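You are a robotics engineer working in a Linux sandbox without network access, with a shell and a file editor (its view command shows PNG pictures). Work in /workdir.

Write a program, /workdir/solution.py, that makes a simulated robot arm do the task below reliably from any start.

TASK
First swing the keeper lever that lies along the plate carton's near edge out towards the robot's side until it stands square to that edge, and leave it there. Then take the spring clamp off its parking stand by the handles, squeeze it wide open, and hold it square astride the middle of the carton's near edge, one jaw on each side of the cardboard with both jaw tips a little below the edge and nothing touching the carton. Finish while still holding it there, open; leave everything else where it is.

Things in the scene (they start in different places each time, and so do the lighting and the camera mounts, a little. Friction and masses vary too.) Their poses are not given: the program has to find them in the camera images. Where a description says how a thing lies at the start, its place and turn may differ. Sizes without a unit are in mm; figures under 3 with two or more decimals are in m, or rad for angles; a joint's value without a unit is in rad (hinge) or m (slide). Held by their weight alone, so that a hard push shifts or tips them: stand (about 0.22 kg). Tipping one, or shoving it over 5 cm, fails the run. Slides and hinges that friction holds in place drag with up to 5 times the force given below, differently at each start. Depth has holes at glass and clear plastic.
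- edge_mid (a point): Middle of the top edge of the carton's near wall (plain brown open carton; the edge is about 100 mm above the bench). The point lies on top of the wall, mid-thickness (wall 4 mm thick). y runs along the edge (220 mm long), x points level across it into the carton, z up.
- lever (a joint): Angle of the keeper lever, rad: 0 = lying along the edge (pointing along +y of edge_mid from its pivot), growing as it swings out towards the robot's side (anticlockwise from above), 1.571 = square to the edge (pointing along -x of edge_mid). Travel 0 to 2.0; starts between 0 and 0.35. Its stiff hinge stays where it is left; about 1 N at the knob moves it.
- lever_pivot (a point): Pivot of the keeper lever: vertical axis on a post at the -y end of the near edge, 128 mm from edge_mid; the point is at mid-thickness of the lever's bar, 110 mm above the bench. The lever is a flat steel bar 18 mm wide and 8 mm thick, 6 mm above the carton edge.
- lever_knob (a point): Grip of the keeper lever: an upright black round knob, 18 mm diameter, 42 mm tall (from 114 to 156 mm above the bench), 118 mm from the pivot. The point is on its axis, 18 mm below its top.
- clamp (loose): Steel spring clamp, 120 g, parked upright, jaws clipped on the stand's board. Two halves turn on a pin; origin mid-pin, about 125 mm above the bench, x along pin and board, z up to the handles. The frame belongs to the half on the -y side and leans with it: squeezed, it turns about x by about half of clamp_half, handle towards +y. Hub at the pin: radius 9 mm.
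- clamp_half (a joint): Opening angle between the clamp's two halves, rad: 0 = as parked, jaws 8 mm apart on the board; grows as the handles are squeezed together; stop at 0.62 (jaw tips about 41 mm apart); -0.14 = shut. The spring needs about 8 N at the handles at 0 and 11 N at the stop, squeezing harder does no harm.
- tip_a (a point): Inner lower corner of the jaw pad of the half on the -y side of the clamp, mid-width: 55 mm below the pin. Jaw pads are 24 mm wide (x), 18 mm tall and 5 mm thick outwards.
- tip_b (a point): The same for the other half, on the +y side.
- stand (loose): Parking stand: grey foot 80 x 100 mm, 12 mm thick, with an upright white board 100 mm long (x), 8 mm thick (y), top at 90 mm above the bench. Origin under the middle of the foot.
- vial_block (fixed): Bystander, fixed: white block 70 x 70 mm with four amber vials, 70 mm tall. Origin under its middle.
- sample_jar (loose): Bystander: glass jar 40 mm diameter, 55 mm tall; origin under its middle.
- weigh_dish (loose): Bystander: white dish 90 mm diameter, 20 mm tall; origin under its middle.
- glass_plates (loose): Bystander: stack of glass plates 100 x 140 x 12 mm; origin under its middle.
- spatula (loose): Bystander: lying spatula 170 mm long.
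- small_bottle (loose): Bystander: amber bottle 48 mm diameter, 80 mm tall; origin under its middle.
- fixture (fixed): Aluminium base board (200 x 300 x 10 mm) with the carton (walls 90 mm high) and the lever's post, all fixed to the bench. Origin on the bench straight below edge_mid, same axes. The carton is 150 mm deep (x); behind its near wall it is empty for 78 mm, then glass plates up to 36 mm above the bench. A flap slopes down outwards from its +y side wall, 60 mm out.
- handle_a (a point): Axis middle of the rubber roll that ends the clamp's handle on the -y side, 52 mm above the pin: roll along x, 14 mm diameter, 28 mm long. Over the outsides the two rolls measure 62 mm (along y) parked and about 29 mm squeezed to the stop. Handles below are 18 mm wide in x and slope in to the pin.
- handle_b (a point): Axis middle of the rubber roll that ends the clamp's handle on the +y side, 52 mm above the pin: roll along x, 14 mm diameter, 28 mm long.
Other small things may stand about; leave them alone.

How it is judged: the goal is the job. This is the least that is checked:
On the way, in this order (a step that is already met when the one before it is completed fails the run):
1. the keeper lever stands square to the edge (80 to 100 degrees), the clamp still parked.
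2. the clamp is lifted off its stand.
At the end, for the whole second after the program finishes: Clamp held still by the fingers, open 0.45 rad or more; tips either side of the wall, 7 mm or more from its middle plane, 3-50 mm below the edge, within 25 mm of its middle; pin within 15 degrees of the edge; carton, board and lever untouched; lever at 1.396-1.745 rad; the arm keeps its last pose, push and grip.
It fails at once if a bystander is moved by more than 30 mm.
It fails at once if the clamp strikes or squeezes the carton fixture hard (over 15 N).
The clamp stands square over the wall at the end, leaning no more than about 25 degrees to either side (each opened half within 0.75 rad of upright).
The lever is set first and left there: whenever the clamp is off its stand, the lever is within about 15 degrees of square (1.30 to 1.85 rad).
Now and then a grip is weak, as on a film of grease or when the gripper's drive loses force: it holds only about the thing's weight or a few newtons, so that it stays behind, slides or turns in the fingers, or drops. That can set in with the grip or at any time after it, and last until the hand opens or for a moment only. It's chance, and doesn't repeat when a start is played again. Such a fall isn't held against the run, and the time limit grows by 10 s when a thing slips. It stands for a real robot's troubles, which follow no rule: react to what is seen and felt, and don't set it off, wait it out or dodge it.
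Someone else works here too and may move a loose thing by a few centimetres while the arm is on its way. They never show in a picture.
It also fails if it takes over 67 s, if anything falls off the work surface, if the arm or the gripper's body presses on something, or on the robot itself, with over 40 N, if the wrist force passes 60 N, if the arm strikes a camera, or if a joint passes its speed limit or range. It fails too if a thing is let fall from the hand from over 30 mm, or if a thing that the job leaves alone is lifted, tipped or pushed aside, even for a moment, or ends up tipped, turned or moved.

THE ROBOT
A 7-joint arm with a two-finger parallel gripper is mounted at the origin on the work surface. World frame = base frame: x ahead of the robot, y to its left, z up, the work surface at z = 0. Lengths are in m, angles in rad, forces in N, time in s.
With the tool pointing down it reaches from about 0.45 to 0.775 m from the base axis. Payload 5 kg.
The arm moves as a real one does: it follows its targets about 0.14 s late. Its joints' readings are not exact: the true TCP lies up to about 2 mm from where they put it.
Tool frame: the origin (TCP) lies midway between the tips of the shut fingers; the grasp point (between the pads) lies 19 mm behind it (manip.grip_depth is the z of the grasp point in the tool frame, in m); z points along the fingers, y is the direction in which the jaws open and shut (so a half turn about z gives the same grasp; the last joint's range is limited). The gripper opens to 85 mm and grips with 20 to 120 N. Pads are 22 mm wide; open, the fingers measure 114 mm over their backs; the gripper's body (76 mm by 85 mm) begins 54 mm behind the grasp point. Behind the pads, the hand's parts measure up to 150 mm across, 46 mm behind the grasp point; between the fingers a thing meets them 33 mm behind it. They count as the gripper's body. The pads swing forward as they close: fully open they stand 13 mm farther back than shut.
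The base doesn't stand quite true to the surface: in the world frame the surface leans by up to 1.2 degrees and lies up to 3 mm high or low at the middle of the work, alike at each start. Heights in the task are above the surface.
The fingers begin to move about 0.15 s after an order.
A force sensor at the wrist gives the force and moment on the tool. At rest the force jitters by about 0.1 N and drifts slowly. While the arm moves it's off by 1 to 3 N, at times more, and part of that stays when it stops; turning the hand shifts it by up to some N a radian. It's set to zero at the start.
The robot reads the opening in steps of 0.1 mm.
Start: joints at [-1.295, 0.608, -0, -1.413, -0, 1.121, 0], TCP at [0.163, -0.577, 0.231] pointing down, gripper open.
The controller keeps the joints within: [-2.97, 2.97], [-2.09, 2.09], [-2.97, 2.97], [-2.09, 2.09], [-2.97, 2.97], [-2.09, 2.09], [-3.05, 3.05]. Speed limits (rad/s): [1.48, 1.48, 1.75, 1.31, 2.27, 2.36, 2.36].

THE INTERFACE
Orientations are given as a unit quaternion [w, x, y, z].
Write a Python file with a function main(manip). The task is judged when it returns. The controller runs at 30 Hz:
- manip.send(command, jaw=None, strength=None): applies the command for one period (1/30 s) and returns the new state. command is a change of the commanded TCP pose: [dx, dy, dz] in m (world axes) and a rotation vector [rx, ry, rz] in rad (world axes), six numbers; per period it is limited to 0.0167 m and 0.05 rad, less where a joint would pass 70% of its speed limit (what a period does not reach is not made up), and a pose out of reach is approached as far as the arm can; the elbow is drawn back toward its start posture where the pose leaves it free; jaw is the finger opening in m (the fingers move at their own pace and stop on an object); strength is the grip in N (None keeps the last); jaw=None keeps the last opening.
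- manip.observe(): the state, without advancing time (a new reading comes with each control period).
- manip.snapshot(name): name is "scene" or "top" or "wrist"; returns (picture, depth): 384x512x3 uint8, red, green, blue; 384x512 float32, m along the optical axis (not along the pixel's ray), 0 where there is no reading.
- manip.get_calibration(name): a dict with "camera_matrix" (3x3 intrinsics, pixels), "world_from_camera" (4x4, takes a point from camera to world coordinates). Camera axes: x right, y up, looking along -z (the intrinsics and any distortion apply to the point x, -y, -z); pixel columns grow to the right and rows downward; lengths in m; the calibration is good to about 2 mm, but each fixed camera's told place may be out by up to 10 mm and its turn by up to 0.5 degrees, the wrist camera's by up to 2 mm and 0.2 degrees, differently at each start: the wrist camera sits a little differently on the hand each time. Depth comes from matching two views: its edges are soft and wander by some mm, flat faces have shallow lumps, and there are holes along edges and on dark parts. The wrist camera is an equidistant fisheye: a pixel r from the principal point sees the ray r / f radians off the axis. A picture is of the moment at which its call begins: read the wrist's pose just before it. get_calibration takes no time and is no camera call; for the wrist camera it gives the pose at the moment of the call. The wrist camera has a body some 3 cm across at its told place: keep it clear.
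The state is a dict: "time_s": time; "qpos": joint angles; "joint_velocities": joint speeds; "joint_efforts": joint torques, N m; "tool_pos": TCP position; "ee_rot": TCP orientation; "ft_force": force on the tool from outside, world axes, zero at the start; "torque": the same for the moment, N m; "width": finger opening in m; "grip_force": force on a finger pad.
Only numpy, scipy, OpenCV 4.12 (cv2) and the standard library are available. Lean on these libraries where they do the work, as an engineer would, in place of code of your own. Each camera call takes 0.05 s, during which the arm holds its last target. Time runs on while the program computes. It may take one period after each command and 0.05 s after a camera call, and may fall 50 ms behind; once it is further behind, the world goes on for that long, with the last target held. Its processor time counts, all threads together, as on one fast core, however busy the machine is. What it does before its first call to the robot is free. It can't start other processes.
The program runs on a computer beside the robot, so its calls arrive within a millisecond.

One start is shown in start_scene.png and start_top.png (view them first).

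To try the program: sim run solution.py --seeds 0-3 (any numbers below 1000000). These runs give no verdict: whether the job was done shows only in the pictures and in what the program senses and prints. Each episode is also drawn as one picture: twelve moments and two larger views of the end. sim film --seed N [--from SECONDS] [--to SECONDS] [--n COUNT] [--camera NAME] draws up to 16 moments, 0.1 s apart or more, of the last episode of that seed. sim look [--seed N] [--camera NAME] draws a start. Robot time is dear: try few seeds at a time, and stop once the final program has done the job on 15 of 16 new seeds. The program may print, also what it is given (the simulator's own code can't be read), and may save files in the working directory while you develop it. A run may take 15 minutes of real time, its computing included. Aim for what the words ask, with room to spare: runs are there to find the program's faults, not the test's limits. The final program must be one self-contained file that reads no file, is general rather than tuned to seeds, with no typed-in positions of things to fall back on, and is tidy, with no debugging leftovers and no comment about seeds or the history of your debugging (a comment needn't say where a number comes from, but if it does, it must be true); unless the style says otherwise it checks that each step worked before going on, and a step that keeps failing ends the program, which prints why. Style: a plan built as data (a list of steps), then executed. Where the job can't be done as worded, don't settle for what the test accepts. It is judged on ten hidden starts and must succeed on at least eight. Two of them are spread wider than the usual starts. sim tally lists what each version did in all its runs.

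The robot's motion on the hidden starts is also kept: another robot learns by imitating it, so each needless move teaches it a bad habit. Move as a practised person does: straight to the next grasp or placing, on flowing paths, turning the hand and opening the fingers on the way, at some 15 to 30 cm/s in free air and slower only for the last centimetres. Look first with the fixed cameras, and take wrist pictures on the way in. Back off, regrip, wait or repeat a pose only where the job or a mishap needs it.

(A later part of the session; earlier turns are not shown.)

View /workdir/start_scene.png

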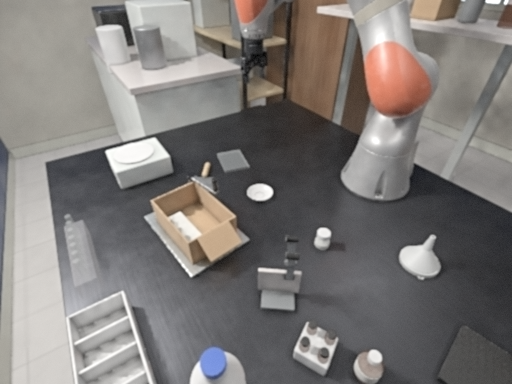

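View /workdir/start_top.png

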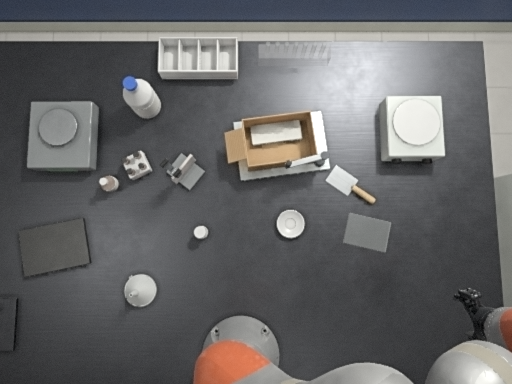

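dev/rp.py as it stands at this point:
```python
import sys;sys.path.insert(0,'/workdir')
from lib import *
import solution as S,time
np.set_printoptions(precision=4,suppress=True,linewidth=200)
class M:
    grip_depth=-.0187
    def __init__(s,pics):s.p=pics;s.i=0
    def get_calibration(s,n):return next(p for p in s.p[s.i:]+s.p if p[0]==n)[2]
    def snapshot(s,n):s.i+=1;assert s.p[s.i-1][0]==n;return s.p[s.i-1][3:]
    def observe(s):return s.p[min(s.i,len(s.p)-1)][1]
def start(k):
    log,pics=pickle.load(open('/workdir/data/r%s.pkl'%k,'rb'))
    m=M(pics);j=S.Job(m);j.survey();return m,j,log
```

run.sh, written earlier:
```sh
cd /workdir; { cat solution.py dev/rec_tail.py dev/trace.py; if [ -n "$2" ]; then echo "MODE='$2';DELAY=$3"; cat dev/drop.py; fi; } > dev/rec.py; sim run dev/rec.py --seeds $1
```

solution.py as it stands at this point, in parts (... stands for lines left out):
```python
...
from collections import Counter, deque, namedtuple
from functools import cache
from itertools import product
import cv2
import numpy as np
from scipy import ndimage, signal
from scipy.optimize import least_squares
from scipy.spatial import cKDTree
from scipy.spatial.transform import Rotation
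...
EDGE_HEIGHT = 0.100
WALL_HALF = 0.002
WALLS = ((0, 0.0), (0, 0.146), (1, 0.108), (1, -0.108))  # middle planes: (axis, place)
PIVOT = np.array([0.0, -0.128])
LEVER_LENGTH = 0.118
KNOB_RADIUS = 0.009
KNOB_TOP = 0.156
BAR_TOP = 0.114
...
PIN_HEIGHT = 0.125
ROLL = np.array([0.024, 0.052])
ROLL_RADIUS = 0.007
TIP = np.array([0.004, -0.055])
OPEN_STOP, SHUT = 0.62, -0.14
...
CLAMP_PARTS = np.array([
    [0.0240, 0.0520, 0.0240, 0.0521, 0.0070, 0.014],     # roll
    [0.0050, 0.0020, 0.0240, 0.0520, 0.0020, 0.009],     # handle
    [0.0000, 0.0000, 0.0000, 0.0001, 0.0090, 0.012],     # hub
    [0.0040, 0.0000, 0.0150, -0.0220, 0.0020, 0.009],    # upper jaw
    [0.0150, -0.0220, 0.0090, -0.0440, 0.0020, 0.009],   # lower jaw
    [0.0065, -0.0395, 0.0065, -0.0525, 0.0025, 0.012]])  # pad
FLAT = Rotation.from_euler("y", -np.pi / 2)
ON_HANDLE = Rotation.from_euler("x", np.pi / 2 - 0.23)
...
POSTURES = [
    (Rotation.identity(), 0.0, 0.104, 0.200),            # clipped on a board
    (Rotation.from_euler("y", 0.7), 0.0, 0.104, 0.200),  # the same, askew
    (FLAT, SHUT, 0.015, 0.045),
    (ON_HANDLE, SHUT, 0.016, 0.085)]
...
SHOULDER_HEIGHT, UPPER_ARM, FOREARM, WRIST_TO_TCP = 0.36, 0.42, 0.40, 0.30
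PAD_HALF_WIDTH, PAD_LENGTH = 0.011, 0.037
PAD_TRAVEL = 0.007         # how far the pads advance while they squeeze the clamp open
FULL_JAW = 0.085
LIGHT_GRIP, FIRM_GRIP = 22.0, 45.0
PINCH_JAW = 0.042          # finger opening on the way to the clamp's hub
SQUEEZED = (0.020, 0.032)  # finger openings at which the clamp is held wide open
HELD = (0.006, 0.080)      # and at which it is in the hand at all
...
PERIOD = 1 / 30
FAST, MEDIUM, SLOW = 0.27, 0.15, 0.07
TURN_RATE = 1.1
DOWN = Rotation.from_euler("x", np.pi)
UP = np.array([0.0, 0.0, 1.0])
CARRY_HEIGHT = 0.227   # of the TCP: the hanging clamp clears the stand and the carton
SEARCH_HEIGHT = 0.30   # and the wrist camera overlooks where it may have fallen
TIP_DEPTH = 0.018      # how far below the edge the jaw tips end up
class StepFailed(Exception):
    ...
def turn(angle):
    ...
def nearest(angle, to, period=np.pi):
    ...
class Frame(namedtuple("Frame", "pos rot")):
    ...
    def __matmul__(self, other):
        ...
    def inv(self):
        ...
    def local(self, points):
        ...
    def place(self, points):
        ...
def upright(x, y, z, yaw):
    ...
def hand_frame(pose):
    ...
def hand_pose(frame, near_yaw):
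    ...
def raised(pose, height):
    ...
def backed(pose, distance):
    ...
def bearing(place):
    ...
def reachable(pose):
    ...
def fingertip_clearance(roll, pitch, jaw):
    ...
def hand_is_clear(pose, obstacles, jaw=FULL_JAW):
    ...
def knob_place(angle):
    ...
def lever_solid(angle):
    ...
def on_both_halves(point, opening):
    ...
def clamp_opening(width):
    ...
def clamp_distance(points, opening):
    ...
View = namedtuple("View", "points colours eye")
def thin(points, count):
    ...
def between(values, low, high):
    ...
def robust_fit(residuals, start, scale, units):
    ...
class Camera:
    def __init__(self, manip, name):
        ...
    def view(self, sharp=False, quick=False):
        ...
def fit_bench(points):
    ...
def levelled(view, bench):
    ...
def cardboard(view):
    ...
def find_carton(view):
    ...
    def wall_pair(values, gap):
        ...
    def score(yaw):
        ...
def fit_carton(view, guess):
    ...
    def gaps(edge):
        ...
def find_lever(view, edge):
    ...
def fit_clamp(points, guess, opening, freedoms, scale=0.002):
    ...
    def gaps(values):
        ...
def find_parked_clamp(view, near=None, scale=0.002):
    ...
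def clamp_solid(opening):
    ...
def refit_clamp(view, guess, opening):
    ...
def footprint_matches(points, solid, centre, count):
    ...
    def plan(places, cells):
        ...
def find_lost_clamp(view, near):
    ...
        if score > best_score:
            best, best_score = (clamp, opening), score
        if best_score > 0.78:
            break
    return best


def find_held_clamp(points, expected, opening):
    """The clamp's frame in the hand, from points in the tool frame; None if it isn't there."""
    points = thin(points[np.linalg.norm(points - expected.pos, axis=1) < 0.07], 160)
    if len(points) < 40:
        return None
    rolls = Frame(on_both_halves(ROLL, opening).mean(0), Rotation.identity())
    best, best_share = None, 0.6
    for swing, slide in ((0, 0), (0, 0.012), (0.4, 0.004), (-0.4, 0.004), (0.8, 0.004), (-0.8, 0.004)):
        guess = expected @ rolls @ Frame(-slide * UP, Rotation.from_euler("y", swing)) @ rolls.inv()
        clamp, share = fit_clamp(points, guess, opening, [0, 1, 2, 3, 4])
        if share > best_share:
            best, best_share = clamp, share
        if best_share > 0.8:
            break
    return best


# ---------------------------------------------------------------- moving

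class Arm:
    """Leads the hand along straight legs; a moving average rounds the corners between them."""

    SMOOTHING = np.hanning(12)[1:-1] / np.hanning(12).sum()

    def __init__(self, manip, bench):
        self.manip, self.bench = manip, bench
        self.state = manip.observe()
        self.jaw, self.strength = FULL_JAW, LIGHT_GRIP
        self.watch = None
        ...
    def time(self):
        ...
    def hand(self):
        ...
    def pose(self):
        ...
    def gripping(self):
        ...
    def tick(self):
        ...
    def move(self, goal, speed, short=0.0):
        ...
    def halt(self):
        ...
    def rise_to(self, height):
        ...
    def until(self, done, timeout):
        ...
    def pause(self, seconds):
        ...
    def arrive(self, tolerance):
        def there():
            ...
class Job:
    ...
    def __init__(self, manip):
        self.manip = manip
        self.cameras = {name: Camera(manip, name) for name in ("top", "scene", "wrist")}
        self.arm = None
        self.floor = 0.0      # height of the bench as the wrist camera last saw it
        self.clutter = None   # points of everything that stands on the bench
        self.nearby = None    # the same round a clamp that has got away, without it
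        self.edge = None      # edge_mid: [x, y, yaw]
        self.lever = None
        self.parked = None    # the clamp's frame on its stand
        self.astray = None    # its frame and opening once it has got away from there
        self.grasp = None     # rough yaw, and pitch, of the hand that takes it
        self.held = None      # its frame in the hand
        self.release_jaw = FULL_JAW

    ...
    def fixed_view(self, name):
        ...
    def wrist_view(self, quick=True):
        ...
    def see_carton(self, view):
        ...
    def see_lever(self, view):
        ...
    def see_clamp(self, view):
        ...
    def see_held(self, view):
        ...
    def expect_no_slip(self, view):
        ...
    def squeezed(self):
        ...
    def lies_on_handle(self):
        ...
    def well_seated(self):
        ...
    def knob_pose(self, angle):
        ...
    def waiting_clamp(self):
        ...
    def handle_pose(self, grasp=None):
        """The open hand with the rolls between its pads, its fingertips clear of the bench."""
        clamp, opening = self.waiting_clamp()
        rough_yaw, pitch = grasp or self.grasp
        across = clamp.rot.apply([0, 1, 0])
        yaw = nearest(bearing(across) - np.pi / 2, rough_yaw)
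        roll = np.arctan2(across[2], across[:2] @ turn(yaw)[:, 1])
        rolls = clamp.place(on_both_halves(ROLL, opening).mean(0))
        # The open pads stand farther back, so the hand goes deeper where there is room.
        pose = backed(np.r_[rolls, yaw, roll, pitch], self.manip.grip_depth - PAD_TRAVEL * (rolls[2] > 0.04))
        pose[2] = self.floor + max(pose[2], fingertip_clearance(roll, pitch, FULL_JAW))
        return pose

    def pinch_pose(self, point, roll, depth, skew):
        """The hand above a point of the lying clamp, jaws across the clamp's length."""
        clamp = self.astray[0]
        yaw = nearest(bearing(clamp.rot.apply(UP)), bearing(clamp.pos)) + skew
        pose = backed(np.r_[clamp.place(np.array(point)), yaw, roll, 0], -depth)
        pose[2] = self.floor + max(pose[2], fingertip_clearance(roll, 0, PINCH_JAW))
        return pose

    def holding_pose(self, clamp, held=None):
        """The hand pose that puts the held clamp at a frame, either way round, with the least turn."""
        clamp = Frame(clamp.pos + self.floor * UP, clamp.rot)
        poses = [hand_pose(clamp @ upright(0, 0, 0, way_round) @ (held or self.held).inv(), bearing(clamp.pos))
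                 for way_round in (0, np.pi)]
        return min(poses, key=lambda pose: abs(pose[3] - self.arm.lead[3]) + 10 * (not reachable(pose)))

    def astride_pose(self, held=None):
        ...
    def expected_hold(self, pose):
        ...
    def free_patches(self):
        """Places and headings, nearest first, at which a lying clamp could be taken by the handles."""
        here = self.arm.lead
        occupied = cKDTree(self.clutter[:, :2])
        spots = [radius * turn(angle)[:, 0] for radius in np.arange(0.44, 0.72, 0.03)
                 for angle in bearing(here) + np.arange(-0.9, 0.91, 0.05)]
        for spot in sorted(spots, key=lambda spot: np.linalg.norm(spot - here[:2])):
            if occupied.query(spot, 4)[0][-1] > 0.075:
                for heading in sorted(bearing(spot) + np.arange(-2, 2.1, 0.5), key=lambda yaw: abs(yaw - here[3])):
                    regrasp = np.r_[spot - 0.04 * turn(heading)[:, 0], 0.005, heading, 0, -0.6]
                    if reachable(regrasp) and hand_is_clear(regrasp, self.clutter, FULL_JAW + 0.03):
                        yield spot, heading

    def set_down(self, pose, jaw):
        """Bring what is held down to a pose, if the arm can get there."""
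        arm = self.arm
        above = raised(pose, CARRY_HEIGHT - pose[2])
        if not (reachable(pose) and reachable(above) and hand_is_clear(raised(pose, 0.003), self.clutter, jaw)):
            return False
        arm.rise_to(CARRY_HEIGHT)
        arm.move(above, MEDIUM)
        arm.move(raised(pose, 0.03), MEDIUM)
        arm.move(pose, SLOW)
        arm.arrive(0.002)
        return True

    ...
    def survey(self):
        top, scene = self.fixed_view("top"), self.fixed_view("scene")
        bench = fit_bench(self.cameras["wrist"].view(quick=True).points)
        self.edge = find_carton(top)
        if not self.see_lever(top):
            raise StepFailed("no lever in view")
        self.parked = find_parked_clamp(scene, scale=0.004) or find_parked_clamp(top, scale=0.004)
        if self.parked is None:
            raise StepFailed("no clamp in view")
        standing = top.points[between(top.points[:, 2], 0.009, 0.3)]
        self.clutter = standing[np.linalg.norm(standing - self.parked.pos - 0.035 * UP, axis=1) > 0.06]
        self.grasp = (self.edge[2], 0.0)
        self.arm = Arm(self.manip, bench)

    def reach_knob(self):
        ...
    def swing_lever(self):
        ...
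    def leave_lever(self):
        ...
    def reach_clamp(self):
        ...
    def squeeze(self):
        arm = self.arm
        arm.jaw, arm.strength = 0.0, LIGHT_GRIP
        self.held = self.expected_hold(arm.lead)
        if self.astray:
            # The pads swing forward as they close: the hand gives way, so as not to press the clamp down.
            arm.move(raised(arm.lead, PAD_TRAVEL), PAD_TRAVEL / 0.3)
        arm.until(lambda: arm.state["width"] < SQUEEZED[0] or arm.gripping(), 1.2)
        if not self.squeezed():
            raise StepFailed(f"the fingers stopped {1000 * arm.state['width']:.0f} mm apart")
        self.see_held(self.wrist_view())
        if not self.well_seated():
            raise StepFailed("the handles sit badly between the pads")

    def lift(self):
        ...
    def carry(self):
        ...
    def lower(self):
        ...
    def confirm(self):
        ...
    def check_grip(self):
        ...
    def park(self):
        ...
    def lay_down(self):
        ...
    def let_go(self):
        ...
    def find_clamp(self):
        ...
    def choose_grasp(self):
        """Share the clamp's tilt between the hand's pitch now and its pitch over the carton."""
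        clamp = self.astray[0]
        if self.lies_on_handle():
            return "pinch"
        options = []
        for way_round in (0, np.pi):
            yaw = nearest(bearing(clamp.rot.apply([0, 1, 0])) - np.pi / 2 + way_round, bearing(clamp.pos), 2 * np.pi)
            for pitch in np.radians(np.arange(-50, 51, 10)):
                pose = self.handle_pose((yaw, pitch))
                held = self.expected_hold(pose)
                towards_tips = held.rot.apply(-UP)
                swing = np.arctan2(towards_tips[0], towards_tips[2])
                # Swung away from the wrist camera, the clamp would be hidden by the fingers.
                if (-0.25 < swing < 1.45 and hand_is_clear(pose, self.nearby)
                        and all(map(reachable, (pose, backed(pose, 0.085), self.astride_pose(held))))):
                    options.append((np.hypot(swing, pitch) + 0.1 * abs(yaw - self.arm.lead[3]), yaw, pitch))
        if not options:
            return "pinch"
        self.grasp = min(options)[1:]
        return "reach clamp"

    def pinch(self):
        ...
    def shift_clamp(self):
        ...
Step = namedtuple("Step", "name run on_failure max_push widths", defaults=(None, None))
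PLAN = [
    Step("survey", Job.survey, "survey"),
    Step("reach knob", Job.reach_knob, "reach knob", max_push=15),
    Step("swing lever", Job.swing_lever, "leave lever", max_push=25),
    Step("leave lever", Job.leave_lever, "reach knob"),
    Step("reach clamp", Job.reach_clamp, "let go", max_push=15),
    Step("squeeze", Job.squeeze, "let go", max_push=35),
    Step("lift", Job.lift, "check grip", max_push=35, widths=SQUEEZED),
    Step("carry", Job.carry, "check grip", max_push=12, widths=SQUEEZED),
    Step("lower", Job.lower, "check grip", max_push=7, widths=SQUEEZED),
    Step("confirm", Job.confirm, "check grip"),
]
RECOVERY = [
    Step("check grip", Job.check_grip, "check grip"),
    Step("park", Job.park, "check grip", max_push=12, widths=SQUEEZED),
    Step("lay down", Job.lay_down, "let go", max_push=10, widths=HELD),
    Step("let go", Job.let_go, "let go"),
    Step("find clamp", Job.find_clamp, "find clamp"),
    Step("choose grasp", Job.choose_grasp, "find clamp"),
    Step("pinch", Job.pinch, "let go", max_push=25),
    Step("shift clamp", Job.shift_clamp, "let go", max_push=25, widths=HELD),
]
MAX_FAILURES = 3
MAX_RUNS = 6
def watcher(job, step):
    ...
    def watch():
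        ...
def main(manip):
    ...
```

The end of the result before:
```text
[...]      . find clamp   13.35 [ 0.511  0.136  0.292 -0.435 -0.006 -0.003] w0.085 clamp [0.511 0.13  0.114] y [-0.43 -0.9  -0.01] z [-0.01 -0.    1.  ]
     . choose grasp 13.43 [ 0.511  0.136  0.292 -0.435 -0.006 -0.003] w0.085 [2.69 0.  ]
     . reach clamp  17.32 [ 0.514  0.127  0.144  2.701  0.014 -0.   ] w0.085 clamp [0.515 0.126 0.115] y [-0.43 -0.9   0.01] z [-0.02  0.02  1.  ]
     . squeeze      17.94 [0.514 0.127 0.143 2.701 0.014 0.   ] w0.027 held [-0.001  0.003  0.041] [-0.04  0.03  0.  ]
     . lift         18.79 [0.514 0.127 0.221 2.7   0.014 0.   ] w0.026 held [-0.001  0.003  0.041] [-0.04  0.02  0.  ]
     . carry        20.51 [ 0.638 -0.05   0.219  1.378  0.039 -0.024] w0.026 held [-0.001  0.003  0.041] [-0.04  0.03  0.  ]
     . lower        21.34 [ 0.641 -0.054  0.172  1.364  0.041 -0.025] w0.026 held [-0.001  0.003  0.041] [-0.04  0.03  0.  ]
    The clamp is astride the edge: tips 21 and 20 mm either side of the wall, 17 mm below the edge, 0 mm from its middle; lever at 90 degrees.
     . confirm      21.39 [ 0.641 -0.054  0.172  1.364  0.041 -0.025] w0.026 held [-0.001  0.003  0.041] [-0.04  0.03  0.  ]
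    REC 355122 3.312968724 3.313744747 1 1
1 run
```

```bash
cd /workdir; python3 - <<'E'
s=open('solution.py').read()
def rep(a,b):
    global s
    assert a in s,a
    s=s.replace(a,b)
def cut(a,b,new):
    global s
    i=s.index(a);j=s.index(b,i);s=s[:i]+new+s[j:]
cut("def find_held_clamp","# ---------------------------------------------------------------- moving",'''def find_held_clamp(points, expected, opening):
    """The clamp's frame in the hand, from points in the tool frame; None if it isn't there."""
    points = thin(points[np.linalg.norm(points - expected.pos, axis=1) < 0.07], 160)
    if len(points) < 40:
        return None
    clamp, share = fit_clamp(points, expected, opening, [0, 1, 2, 3, 4])
    if np.median(np.abs(clamp_distance(clamp.local(points), opening))) < 0.0007 and share > 0.8:
        return clamp
    # It may have slid along the pads or turned about its rolls.
    rolls = Frame(on_both_halves(ROLL, opening).mean(0), Rotation.identity())
    guesses = [clamp] + [
        Frame(np.r_[across, 0, down], Rotation.identity()) @ expected @ rolls
        @ Frame(np.zeros(3), Rotation.from_euler("y", swing)) @ rolls.inv()
        for across, down, swing in product((-0.005, 0, 0.005), np.arange(-2, 5) * 0.004, np.arange(-4, 5) * 0.2)]

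    def misfit(guess):
        return np.minimum(np.abs(clamp_distance(guess.local(points), opening)), 0.004).mean()

    fits = [fit_clamp(points, guess, opening, [0, 1, 2, 3, 4]) for guess in sorted(guesses, key=misfit)[:3]]
    clamp, share = min(fits, key=lambda fit: misfit(fit[0]))
    return clamp if share > 0.6 else None


''')
rep('''        arm.until(lambda: arm.state["width"] < SQUEEZED[0] or arm.gripping(), 1.2)
''','''        arm.until(lambda: arm.state["width"] < SQUEEZED[0] or (self.squeezed() and arm.gripping()), 1.2)
''')
rep('''        self.clutter = standing[np.linalg.norm(standing - self.parked.pos - 0.035 * UP, axis=1) > 0.06]
''','''        lever = (np.linalg.norm(standing[:, :2] - self.edge[:2], axis=1) < 0.11) & (standing[:, 2] > EDGE_HEIGHT + 0.004)
        clamp = (np.linalg.norm(standing[:, :2] - self.parked.pos[:2], axis=1) < 0.08) & (standing[:, 2] > 0.095)
        self.clutter = standing[~lever & ~clamp]
''')
rep("points of everything that stands on the bench","points of everything that stays where it is on the bench")
cut("        for spot in sorted(spots","    def set_down",'''        patches = [(spot, bearing(spot) + offset) for spot in spots if occupied.query(spot, 4)[0][-1] > 0.075
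                   for offset in np.arange(-1.8, 1.9, 0.45)]
        patches.sort(key=lambda patch: np.linalg.norm(patch[0] - here[:2]) + 0.05 * abs(patch[1] - here[3]))
        for spot, heading in patches:
            regrasp = np.r_[spot - 0.04 * turn(heading)[:, 0], 0.005, heading, 0, -0.6]
            if reachable(regrasp) and hand_is_clear(regrasp, self.clutter, FULL_JAW + 0.03):
                yield spot, heading

''')
rep("+ 10 * (not reachable(pose)))","+ 10 * (not self.possible(pose)))")
rep('''    def holding_pose''','''    def possible(self, pose):
        return reachable(pose) and hand_is_clear(pose, self.clutter, SQUEEZED[1])

    def holding_pose''')
rep('''                        and all(map(reachable, (pose, backed(pose, 0.085), self.astride_pose(held))))):''','''                        and reachable(pose) and reachable(backed(pose, 0.085))
                        and self.possible(self.astride_pose(held))):''')
open('solution.py','w').write(s)
E
cd dev; cat > t6.py <<'E'
from rp import *
from scipy.spatial.transform import Rotation as R
rng=np.random.default_rng(0)
for k,e0 in((355122,S.Frame(np.r_[0,0,.039],S.DOWN)),(350894,S.Frame(np.r_[0,0,.039],S.DOWN)),(369142,S.Frame(np.r_[.056,0,.01],S.DOWN*R.from_euler('y',-1.38)))):
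  m,j,log=start(k)
  while m.i<len(m.p):
    s=m.observe();v=j.wrist_view()
    if s['grip_force']<17 or (k==369142 and s['time_s']<15):continue
    P=j.arm.hand().local(v.points[v.points[:,2]>.007]+j.floor*S.UP);op=S.clamp_opening(s['width'])
    t=time.process_time();c=S.find_held_clamp(P,e0,op);t=time.process_time()-t
    Q=P[np.linalg.norm(P-e0.pos,axis=1)<.07];tips=S.on_both_halves(S.TIP,.62)
    med=np.median(abs(S.clamp_distance(c.local(Q),op)))
    rolls=S.Frame(np.r_[0,0,.057],R.identity());er=[];t2=time.process_time()
    for i in range(12):
        g=S.Frame(np.r_[rng.uniform(-.004,.004),0,-rng.uniform(-.003,.012)],R.identity())@c@rolls@S.Frame(np.zeros(3),R.from_euler('yx',[rng.uniform(-.6,.6)*(i%2),rng.uniform(-.12,.12)]))@rolls.inv()
        f=S.find_held_clamp(P,g,op);er.append(99 if f is None else round(1000*abs(f.place(tips)-c.place(tips)).max()))
    print(k,s['time_s'],c.pos,'med %.4f t %.3f %.3f'%(med,t,(time.process_time()-t2)/12),er)
m,j,log=start(355122)
while m.observe()['time_s']<12.5:j.wrist_view()
v=j.wrist_view(quick=False);c,o=S.find_lost_clamp(v,j.arm.hand().pos);j.astray=c,o;j.arm.lead=j.arm.pose()
oth=S.thin(v.points[v.points[:,2]>.008],20000);oth=oth[S.clamp_distance(c.local(oth),o)>.01]
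for y in(-.435,2.7):
    p=j.handle_pose((y,0));print(p,S.reachable(p),S.reachable(S.backed(p,.085)),S.hand_is_clear(p,oth),S.hand_is_clear(p,j.clutter),j.expected_hold(p).rot.apply(-S.UP))
    L=S.hand_frame(p).local(oth);print(L[(L[:,2]<0)&(abs(L[:,:2])<.1).all(1)][:30])
E
python3 t6.py
```

```text
355122 8.7917 [ 0.0007 -0.0002  0.0393] med 0.0006 t 0.030 0.042 [0, 0, 0, 0, 0, 0, 0, 1, 0, 0, 0, 0]
355122 9.375 [ 0.0006 -0.0006  0.0395] med 0.0007 t 0.004 0.046 [1, 0, 1, 1, 0, 1, 0, 1, 1, 0, 0, 0]
355122 9.6917 [ 0.0005 -0.0002  0.0396] med 0.0006 t 0.047 0.042 [0, 0, 0, 0, 0, 1, 0, 1, 0, 0, 0, 0]
355122 17.8917 [-0.0009  0.003   0.0411] med 0.0006 t 0.007 0.030 [2, 1, 1, 2, 2, 1, 1, 2, 2, 0, 1, 0]
355122 18.7417 [-0.0009  0.0027  0.0412] med 0.0006 t 0.007 0.027 [0, 1, 0, 1, 0, 0, 0, 1, 0, 0, 0, 14]
355122 20.4583 [-0.0008  0.0026  0.0413] med 0.0006 t 0.008 0.038 [0, 1, 0, 0, 0, 0, 0, 1, 0, 3, 0, 0]
355122 21.3417 [-0.0011  0.0026  0.0412] med 0.0007 t 0.008 0.026 [0, 1, 0, 1, 1, 1, 0, 1, 1, 0, 1, 0]
350894 10.0083 [ 0.0014 -0.001   0.0396] med 0.0008 t 0.179 0.048 [0, 2, 0, 1, 0, 1, 0, 0, 0, 2, 0, 1]
350894 10.5917 [ 0.0009 -0.0019  0.0395] med 0.0007 t 0.007 0.048 [0, 1, 1, 0, 1, 1, 1, 1, 1, 1, 1, 0]
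350894 12.9417 [ 0.0008 -0.002   0.0394] med 0.0007 t 0.007 0.017 [0, 0, 1, 0, 0, 0, 0, 0, 0, 0, 1, 0]
350894 13.7917 [ 0.0007 -0.002   0.0395] med 0.0007 t 0.010 0.042 [0, 0, 0, 0, 1, 0, 0, 1, 0, 0, 0, 0]
369142 22.5333 [ 0.0561 -0.0003  0.0092] med 0.0006 t 0.018 0.024 [2, 2, 2, 2, 2, 0, 0, 2, 2, 1, 0, 2]
369142 24.2833 [ 0.0562 -0.0005  0.0109] med 0.0007 t 0.008 0.034 [2, 2, 0, 1, 1, 1, 1, 2, 0, 0, 1, 2]
369142 26.4 [ 0.0562 -0.0008  0.0099] med 0.0007 t 0.006 0.034 [0, 1, 0, 0, 0, 1, 0, 0, 0, 0, 0, 2]
369142 27.2833 [ 0.0553 -0.0001  0.0095] med 0.0007 t 0.005 0.041 [0, 2, 1, 1, 2, 1, 1, 2, 2, 1, 1, 1]
[ 0.5103  0.1301  0.1888 -0.4485 -3.1335  0.    ] False False False False [ 0.0071 -0.     -1.    ]
[[ 0.0291  0.0001 -0.1061]
 [ 0.0292 -0.0011 -0.1057]
 [ 0.0183  0.032  -0.1808]
 [ 0.0183  0.0305 -0.181 ]
 [ 0.0184  0.0262 -0.1805]
 [ 0.0185  0.0218 -0.1798]
 [ 0.0186  0.0189 -0.1792]
 [ 0.0186  0.0174 -0.1787]
 [ 0.0187  0.016  -0.1783]
 [ 0.0186  0.0146 -0.1792]
 [ 0.0186  0.0131 -0.1793]
 [ 0.0187  0.0117 -0.1787]
 [ 0.0185  0.0102 -0.1801]
 [ 0.0285  0.0002 -0.1015]
 [ 0.0286 -0.001  -0.1005]
 [ 0.0283 -0.0022 -0.103 ]
 [ 0.0271 -0.0037 -0.1131]
 [ 0.0206 -0.008  -0.1651]
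 [ 0.019  -0.0099 -0.1776]
 [ 0.0187 -0.0114 -0.1802]
 [ 0.0169  0.0465 -0.1804]
 [ 0.017   0.045  -0.1799]
 [ 0.017   0.0435 -0.1794]
 [ 0.0169  0.0421 -0.1802]
 [ 0.0169  0.0407 -0.1803]
 [ 0.0171  0.0391 -0.1787]
 [ 0.017   0.0363 -0.1796]
 [ 0.017   0.0348 -0.1797]
 [ 0.0171  0.0333 -0.1789]
 [ 0.0171  0.0319 -0.1787]]
[ 0.5104  0.1305  0.1374  2.6931 -0.0081  0.    ] True True True True [-0.0071 -0.      1.    ]
[]
```

```bash
cd /workdir; sed -i 's|roll = np.arctan2(across\[2\], across\[:2\] @ turn(yaw)\[:, 1\])|roll = np.arctan(across[2] / (across[:2] @ turn(yaw)[:, 1]))|; s/< 0.0007 and share/< 0.0009 and share/' solution.py; (cd dev; python3 t6.py | cut -c1-140)
F="survey|knob|lever  |drawn"; bash dev/run.sh 19-19 moved 99 | grep -v -E "$F";bash dev/run.sh 20-20 slip2 99 | grep -v -E "$F"; bash dev/run.sh 21-21 drop 0.15 | grep -v -E "$F"; bash dev/run.sh 22-22 drop 3.3 | grep -v -E "$F"
```

```text
355122 8.7917 [ 0.0007 -0.0002  0.0393] med 0.0006 t 0.017 0.052 [0, 0, 0, 0, 0, 0, 0, 1, 0, 0, 0, 0]
355122 9.375 [ 0.0006 -0.0006  0.0395] med 0.0007 t 0.004 0.046 [1, 0, 1, 1, 0, 1, 0, 1, 1, 0, 0, 0]
355122 9.6917 [ 0.0005 -0.0002  0.0396] med 0.0006 t 0.004 0.018 [0, 0, 0, 0, 0, 1, 0, 0, 0, 0, 0, 0]
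355122 17.8917 [-0.0009  0.003   0.0411] med 0.0006 t 0.007 0.023 [2, 1, 1, 2, 2, 1, 1, 2, 2, 0, 1, 0]
355122 18.7417 [-0.0009  0.0027  0.0412] med 0.0006 t 0.006 0.028 [0, 1, 0, 1, 0, 0, 0, 1, 0, 0, 0, 14]
355122 20.4583 [-0.0008  0.0026  0.0413] med 0.0006 t 0.008 0.037 [0, 1, 0, 0, 0, 0, 0, 1, 0, 3, 0, 0]
355122 21.3417 [-0.0011  0.0026  0.0412] med 0.0007 t 0.008 0.018 [0, 1, 0, 1, 1, 1, 0, 1, 1, 1, 1, 1]
350894 10.0083 [ 0.0014 -0.001   0.0396] med 0.0008 t 0.016 0.041 [0, 2, 0, 1, 0, 1, 0, 0, 0, 2, 0, 1]
350894 10.5917 [ 0.0009 -0.0019  0.0395] med 0.0007 t 0.007 0.034 [0, 1, 1, 0, 1, 1, 1, 1, 1, 1, 1, 1]
350894 12.9417 [ 0.0008 -0.002   0.0394] med 0.0007 t 0.007 0.017 [0, 0, 1, 0, 0, 0, 0, 0, 0, 0, 1, 0]
350894 13.7917 [ 0.0007 -0.002   0.0395] med 0.0007 t 0.010 0.042 [0, 0, 0, 0, 1, 0, 0, 1, 0, 0, 0, 0]
369142 22.5333 [ 0.0561 -0.0003  0.0092] med 0.0006 t 0.004 0.019 [2, 2, 2, 2, 2, 0, 0, 2, 2, 1, 0, 2]
369142 24.2833 [ 0.0562 -0.0005  0.0109] med 0.0007 t 0.008 0.021 [2, 2, 0, 2, 1, 1, 6, 2, 0, 0, 1, 21]
369142 26.4 [ 0.0562 -0.0008  0.0099] med 0.0007 t 0.006 0.026 [1, 1, 0, 0, 0, 1, 0, 0, 0, 1, 0, 2]
369142 27.2833 [ 0.0553 -0.0001  0.0095] med 0.0007 t 0.006 0.010 [0, 1, 1, 3, 2, 1, 1, 2, 2, 1, 2, 1]
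[ 0.5104  0.1305  0.1374 -0.4485  0.0081  0.    ] True True True True [ 0.0071 -0.      1.    ]
[]
[ 0.5104  0.1305  0.1374  2.6931 -0.0081  0.    ] True True True True [-0.0071 -0.      1.    ]
[]
seed 19: ran (13.79 s, 0.06 s of it while the program computed)
  peaks (forces smoothed over 0.04 s; joint_speed as a share of its limit): {'wrist_N': 4.91, 'joint_speed': 0.47}
  printed:
     . reach clamp  8.86 [ 0.642  0.194  0.154 -0.644 -0.     0.   ] w0.085 clamp [0.642 0.194 0.124] y [0.6 0.8 0. ] z [0. 0. 1.]
     . squeeze      9.47 [ 0.642  0.194  0.147 -0.644 -0.    -0.   ] w0.027 held [0.    0.001 0.039] [-0.04  0.01  0.  ]
     . lift         10.06 [ 0.642  0.194  0.184 -0.644  0.    -0.   ] w0.026 held [0.    0.002 0.039] [-0.05  0.01  0.  ]
     . carry        11.61 [ 0.661 -0.058  0.216 -1.782  0.047 -0.01 ] w0.026 held [0.    0.002 0.039] [-0.03  0.01 -0.  ]
     . lower        12.44 [ 0.662 -0.061  0.171 -1.789  0.035 -0.012] w0.026 held [0.    0.002 0.039] [-0.03  0.01 -0.  ]
    The clamp is astride the edge: tips 20 and 21 mm either side of the wall, 17 mm below the edge, 0 mm from its middle; lever at 90 degrees.
     . confirm      12.49 [ 0.662 -0.061  0.171 -1.789  0.035 -0.012] w0.026 held [0.    0.001 0.039] [-0.03  0.01  0.  ]
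    REC 368939 1.775112393 1.776749885 1 1
1 run
seed 20: ran (15.17 s, 0.17 s of it while the program computed)
  peaks (forces smoothed over 0.04 s; joint_speed as a share of its limit): {'wrist_N': 3.22, 'joint_speed': 0.51}
  printed:
     . reach clamp  8.98 [ 0.654  0.24   0.15  -0.057 -0.     0.   ] w0.085 clamp [0.655 0.24  0.125] y [0.06 1.   0.  ] z [0. 0. 1.]
     . squeeze      9.60 [ 0.655  0.24   0.144 -0.057 -0.     0.   ] w0.027 held [0.    0.002 0.039] [-0.03  0.02 -0.  ]
     . lift         10.18 [ 0.655  0.24   0.181 -0.057  0.    -0.   ] w0.026 held [0.001 0.002 0.039] [-0.04  0.01  0.  ]
     . carry        12.09 [ 0.59  -0.021  0.205 -1.542  0.037 -0.013] w0.026 held [0.001 0.001 0.039] [-0.03  0.01  0.  ]
    'carry' failed: the clamp has slipped by 7 mm.
     . check grip   12.34 [ 0.589 -0.022  0.192 -1.552  0.037 -0.013] w0.026 held [0.001 0.002 0.039] [-0.03  0.02  0.  ]
     . carry        12.99 [ 0.589 -0.023  0.213 -1.552  0.03  -0.015] w0.026 held [0.001 0.002 0.039] [-0.03  0.01  0.  ]
     . lower        13.82 [ 0.589 -0.024  0.169 -1.55   0.029 -0.009] w0.026 held [0.001 0.002 0.039] [-0.03  0.01  0.  ]
    The clamp is astride the edge: tips 20 and 21 mm either side of the wall, 17 mm below the edge, 0 mm from its middle; lever at 91 degrees.
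     . confirm      13.88 [ 0.589 -0.024  0.169 -1.55   0.029 -0.009] w0.026 held [0.001 0.002 0.039] [-0.02  0.01  0.  ]
    REC 365769 1.964855511 1.96601691 1 1
1 run
seed 21: ran (66.9 s, 2.4 s of it while the program computed)
  peaks (forces smoothed over 0.04 s; joint_speed as a share of its limit): {'wrist_N': 23.38, 'joint_speed': 0.7}
  printed:
     . reach clamp  9.02 [ 0.452  0.375  0.154  0.682 -0.     0.   ] w0.085 clamp [0.452 0.375 0.125] y [-0.63  0.78  0.  ] z [0. 0. 1.]
     . squeeze      9.63 [ 0.452  0.375  0.148  0.681 -0.     0.   ] w0.027 held [0.    0.002 0.039] [-0.03  0.01 -0.  ]
     . lift         10.00 [ 0.452  0.375  0.162  0.681 -0.     0.   ] w0.037 held [0.    0.002 0.039] [-0.03  0.01 -0.  ]
    'lift' failed: the grip changed to 37 mm.
     . check grip   11.00 [0.452 0.375 0.203 0.681 0.    0.   ] w0.004 held [0.    0.002 0.039] [-0.03  0.01 -0.  ]
     . let go       12.13 [ 0.452  0.375  0.221  0.681 -0.     0.   ] w0.085 held [0.    0.002 0.039] [-0.03  0.01 -0.  ]
     . find clamp   13.42 [ 0.453  0.375  0.29   0.681 -0.    -0.001] w0.085 clamp [0.517 0.307 0.028] y [-0.11  0.11  0.99] z [ 0.76 -0.63  0.16]
     . choose grasp 13.42 [ 0.453  0.375  0.29   0.681 -0.    -0.001] w0.085 [-0.22  0.  ]
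     . pinch        16.83 [ 0.519  0.306  0.014 -0.663  0.    -0.   ] w0.025 held [ 0.     0.    -0.011] [1.09 1.12 1.25]
     . shift clamp  23.37 [ 0.532  0.241  0.025  2.675  0.7   -0.   ] w0.025 held [ 0.     0.    -0.011] [1.09 1.12 1.25]
     . let go       25.10 [0.55  0.276 0.185 2.675 0.7   0.   ] w0.042 held [ 0.     0.    -0.011] [1.09 1.12 1.25]
     . find clamp   26.60 [0.55  0.276 0.294 2.03  0.063 0.   ] w0.085 clamp [0.533 0.237 0.023] y [ 0.23 -0.04  0.97] z [-0.91  0.34  0.23]
     . choose grasp 26.60 [0.55  0.276 0.294 2.03  0.063 0.   ] w0.085 [-0.22  0.  ]
     . pinch        30.92 [ 0.532  0.238  0.009 -0.383  0.    -0.   ] w0.025 held [ 0.     0.    -0.011] [ 1.   -1.06 -1.26]
     . shift clamp  35.12 [ 0.514  0.235  0.021 -0.478  0.7   -0.001] w0.025 held [ 0.     0.    -0.011] [ 1.   -1.06 -1.26]
     . let go       36.92 [ 0.498  0.201  0.187 -0.479  0.699  0.001] w0.042 held [ 0.     0.    -0.011] [ 1.   -1.06 -1.26]
     . find clamp   38.36 [ 0.497  0.201  0.291 -0.477  0.085  0.002] w0.085 clamp [0.514 0.239 0.023] y [ 0.21 -0.08  0.97] z [-0.87  0.44  0.22]
     . choose grasp 38.36 [ 0.497  0.201  0.291 -0.477  0.085  0.002] w0.085 [-0.22  0.  ]
     . pinch        41.01 [ 0.514  0.238  0.009 -0.455  0.    -0.   ] w0.025 held [ 0.     0.    -0.011] [ 1.02 -1.05 -1.28]
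     . shift clamp  45.17 [ 0.511  0.242  0.021 -0.466  0.7   -0.   ] w0.025 held [ 0.     0.    -0.011] [ 1.02 -1.05 -1.28]
     . let go       46.98 [ 0.496  0.208  0.187 -0.465  0.699  0.001] w0.042 held [ 0.     0.    -0.011] [ 1.02 -1.05 -1.28]
     . find clamp   48.31 [ 0.494  0.208  0.291 -0.464  0.082  0.005] w0.085 clamp [0.496 0.215 0.013] y [0.12 0.99 0.01] z [-0.99  0.12  0.03]
     . choose grasp 48.36 [ 0.494  0.208  0.291 -0.464  0.082  0.005] w0.085 [-0.22  0.  ]
     . pinch        51.01 [ 0.495  0.214  0.001 -0.142 -0.    -0.   ] w0.028 held [ 0.     0.    -0.009] [-0.   -1.54  0.  ]
     . shift clamp  55.01 [ 0.486  0.211  0.008 -0.491 -0.     0.   ] w0.028 held [ 0.     0.    -0.009] [-0.   -1.54  0.  ]
     . let go       56.77 [ 0.486  0.211  0.187 -0.491  0.    -0.   ] w0.042 held [ 0.     0.    -0.009] [-0.   -1.54  0.  ]
     . find clamp   57.78 [ 0.487  0.211  0.292 -0.491  0.001 -0.001] w0.085 clamp [0.486 0.21  0.012] y [ 0.46  0.89 -0.03] z [-0.89  0.46  0.02]
     . choose grasp 57.88 [ 0.487  0.211  0.292 -0.491  0.001 -0.001] w0.085 [-0.48 -0.7 ]
     . reach clamp  60.01 [ 0.451  0.228  0.014 -0.48  -0.01  -0.698] w0.085 clamp [0.488 0.209 0.013] y [ 0.47  0.88 -0.01] z [-0.88  0.47  0.02]
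     . squeeze      60.62 [ 0.455  0.226  0.015 -0.485 -0.006 -0.699] w0.026 held [0.037 0.002 0.037] [-0.01 -0.85 -0.  ]
     . lift         62.34 [ 0.454  0.227  0.221 -0.486 -0.005 -0.698] w0.025 held [0.037 0.002 0.038] [-0.02 -0.84 -0.01]
     . carry        64.66 [ 0.512 -0.201  0.231 -1.807  0.003  0.827] w0.025 held [0.038 0.002 0.038] [-0.03 -0.86 -0.01]
     . lower        65.49 [ 0.515 -0.203  0.186 -1.777  0.024  0.859] w0.025 held [0.038 0.002 0.038] [-0.03 -0.86 -0.01]
    The clamp is astride the edge: tips 20 and 21 mm either side of the wall, 17 mm below the edge, 0 mm from its middle; lever at 90 degrees.
     . confirm      65.54 [ 0.515 -0.203  0.186 -1.777  0.024  0.859] w0.025 held [0.037 0.002 0.038] [-0.02 -0.86 -0.01]
    REC 365122 6.61507107 6.61599267 1 1
1 run
seed 22: ran (14.33 s)
  peaks (forces smoothed over 0.04 s; joint_speed as a share of its limit): {'wrist_N': 5.85, 'joint_speed': 0.48}
  printed:
     . reach clamp  9.13 [ 0.534  0.31   0.154 -0.161 -0.     0.   ] w0.085 clamp [0.535 0.31  0.124] y [0.16 0.99 0.  ] z [0. 0. 1.]
     . squeeze      9.75 [ 0.535  0.31   0.147 -0.16  -0.     0.   ] w0.027 held [ 0.001 -0.001  0.039] [ 0.03  0.01 -0.  ]
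     . lift         10.33 [ 0.535  0.31   0.184 -0.16   0.    -0.   ] w0.026 held [ 0.    -0.002  0.039] [0.03 0.01 0.  ]
     . carry        12.15 [ 0.686 -0.013  0.216 -1.473 -0.03  -0.013] w0.026 held [-0.    -0.001  0.039] [0.02 0.02 0.  ]
     . lower        12.98 [ 0.688 -0.016  0.171 -1.483 -0.023 -0.017] w0.026 held [-0.    -0.001  0.039] [0.02 0.02 0.  ]
    The clamp is astride the edge: tips 21 and 21 mm either side of the wall, 17 mm below the edge, 1 mm from its middle; lever at 91 degrees.
     . confirm      13.03 [ 0.688 -0.016  0.171 -1.483 -0.023 -0.017] w0.026 held [ 0.    -0.001  0.039] [0.03 0.01 0.  ]
    REC 335335 1.543153851 1.543381009 1 1
1 run
```

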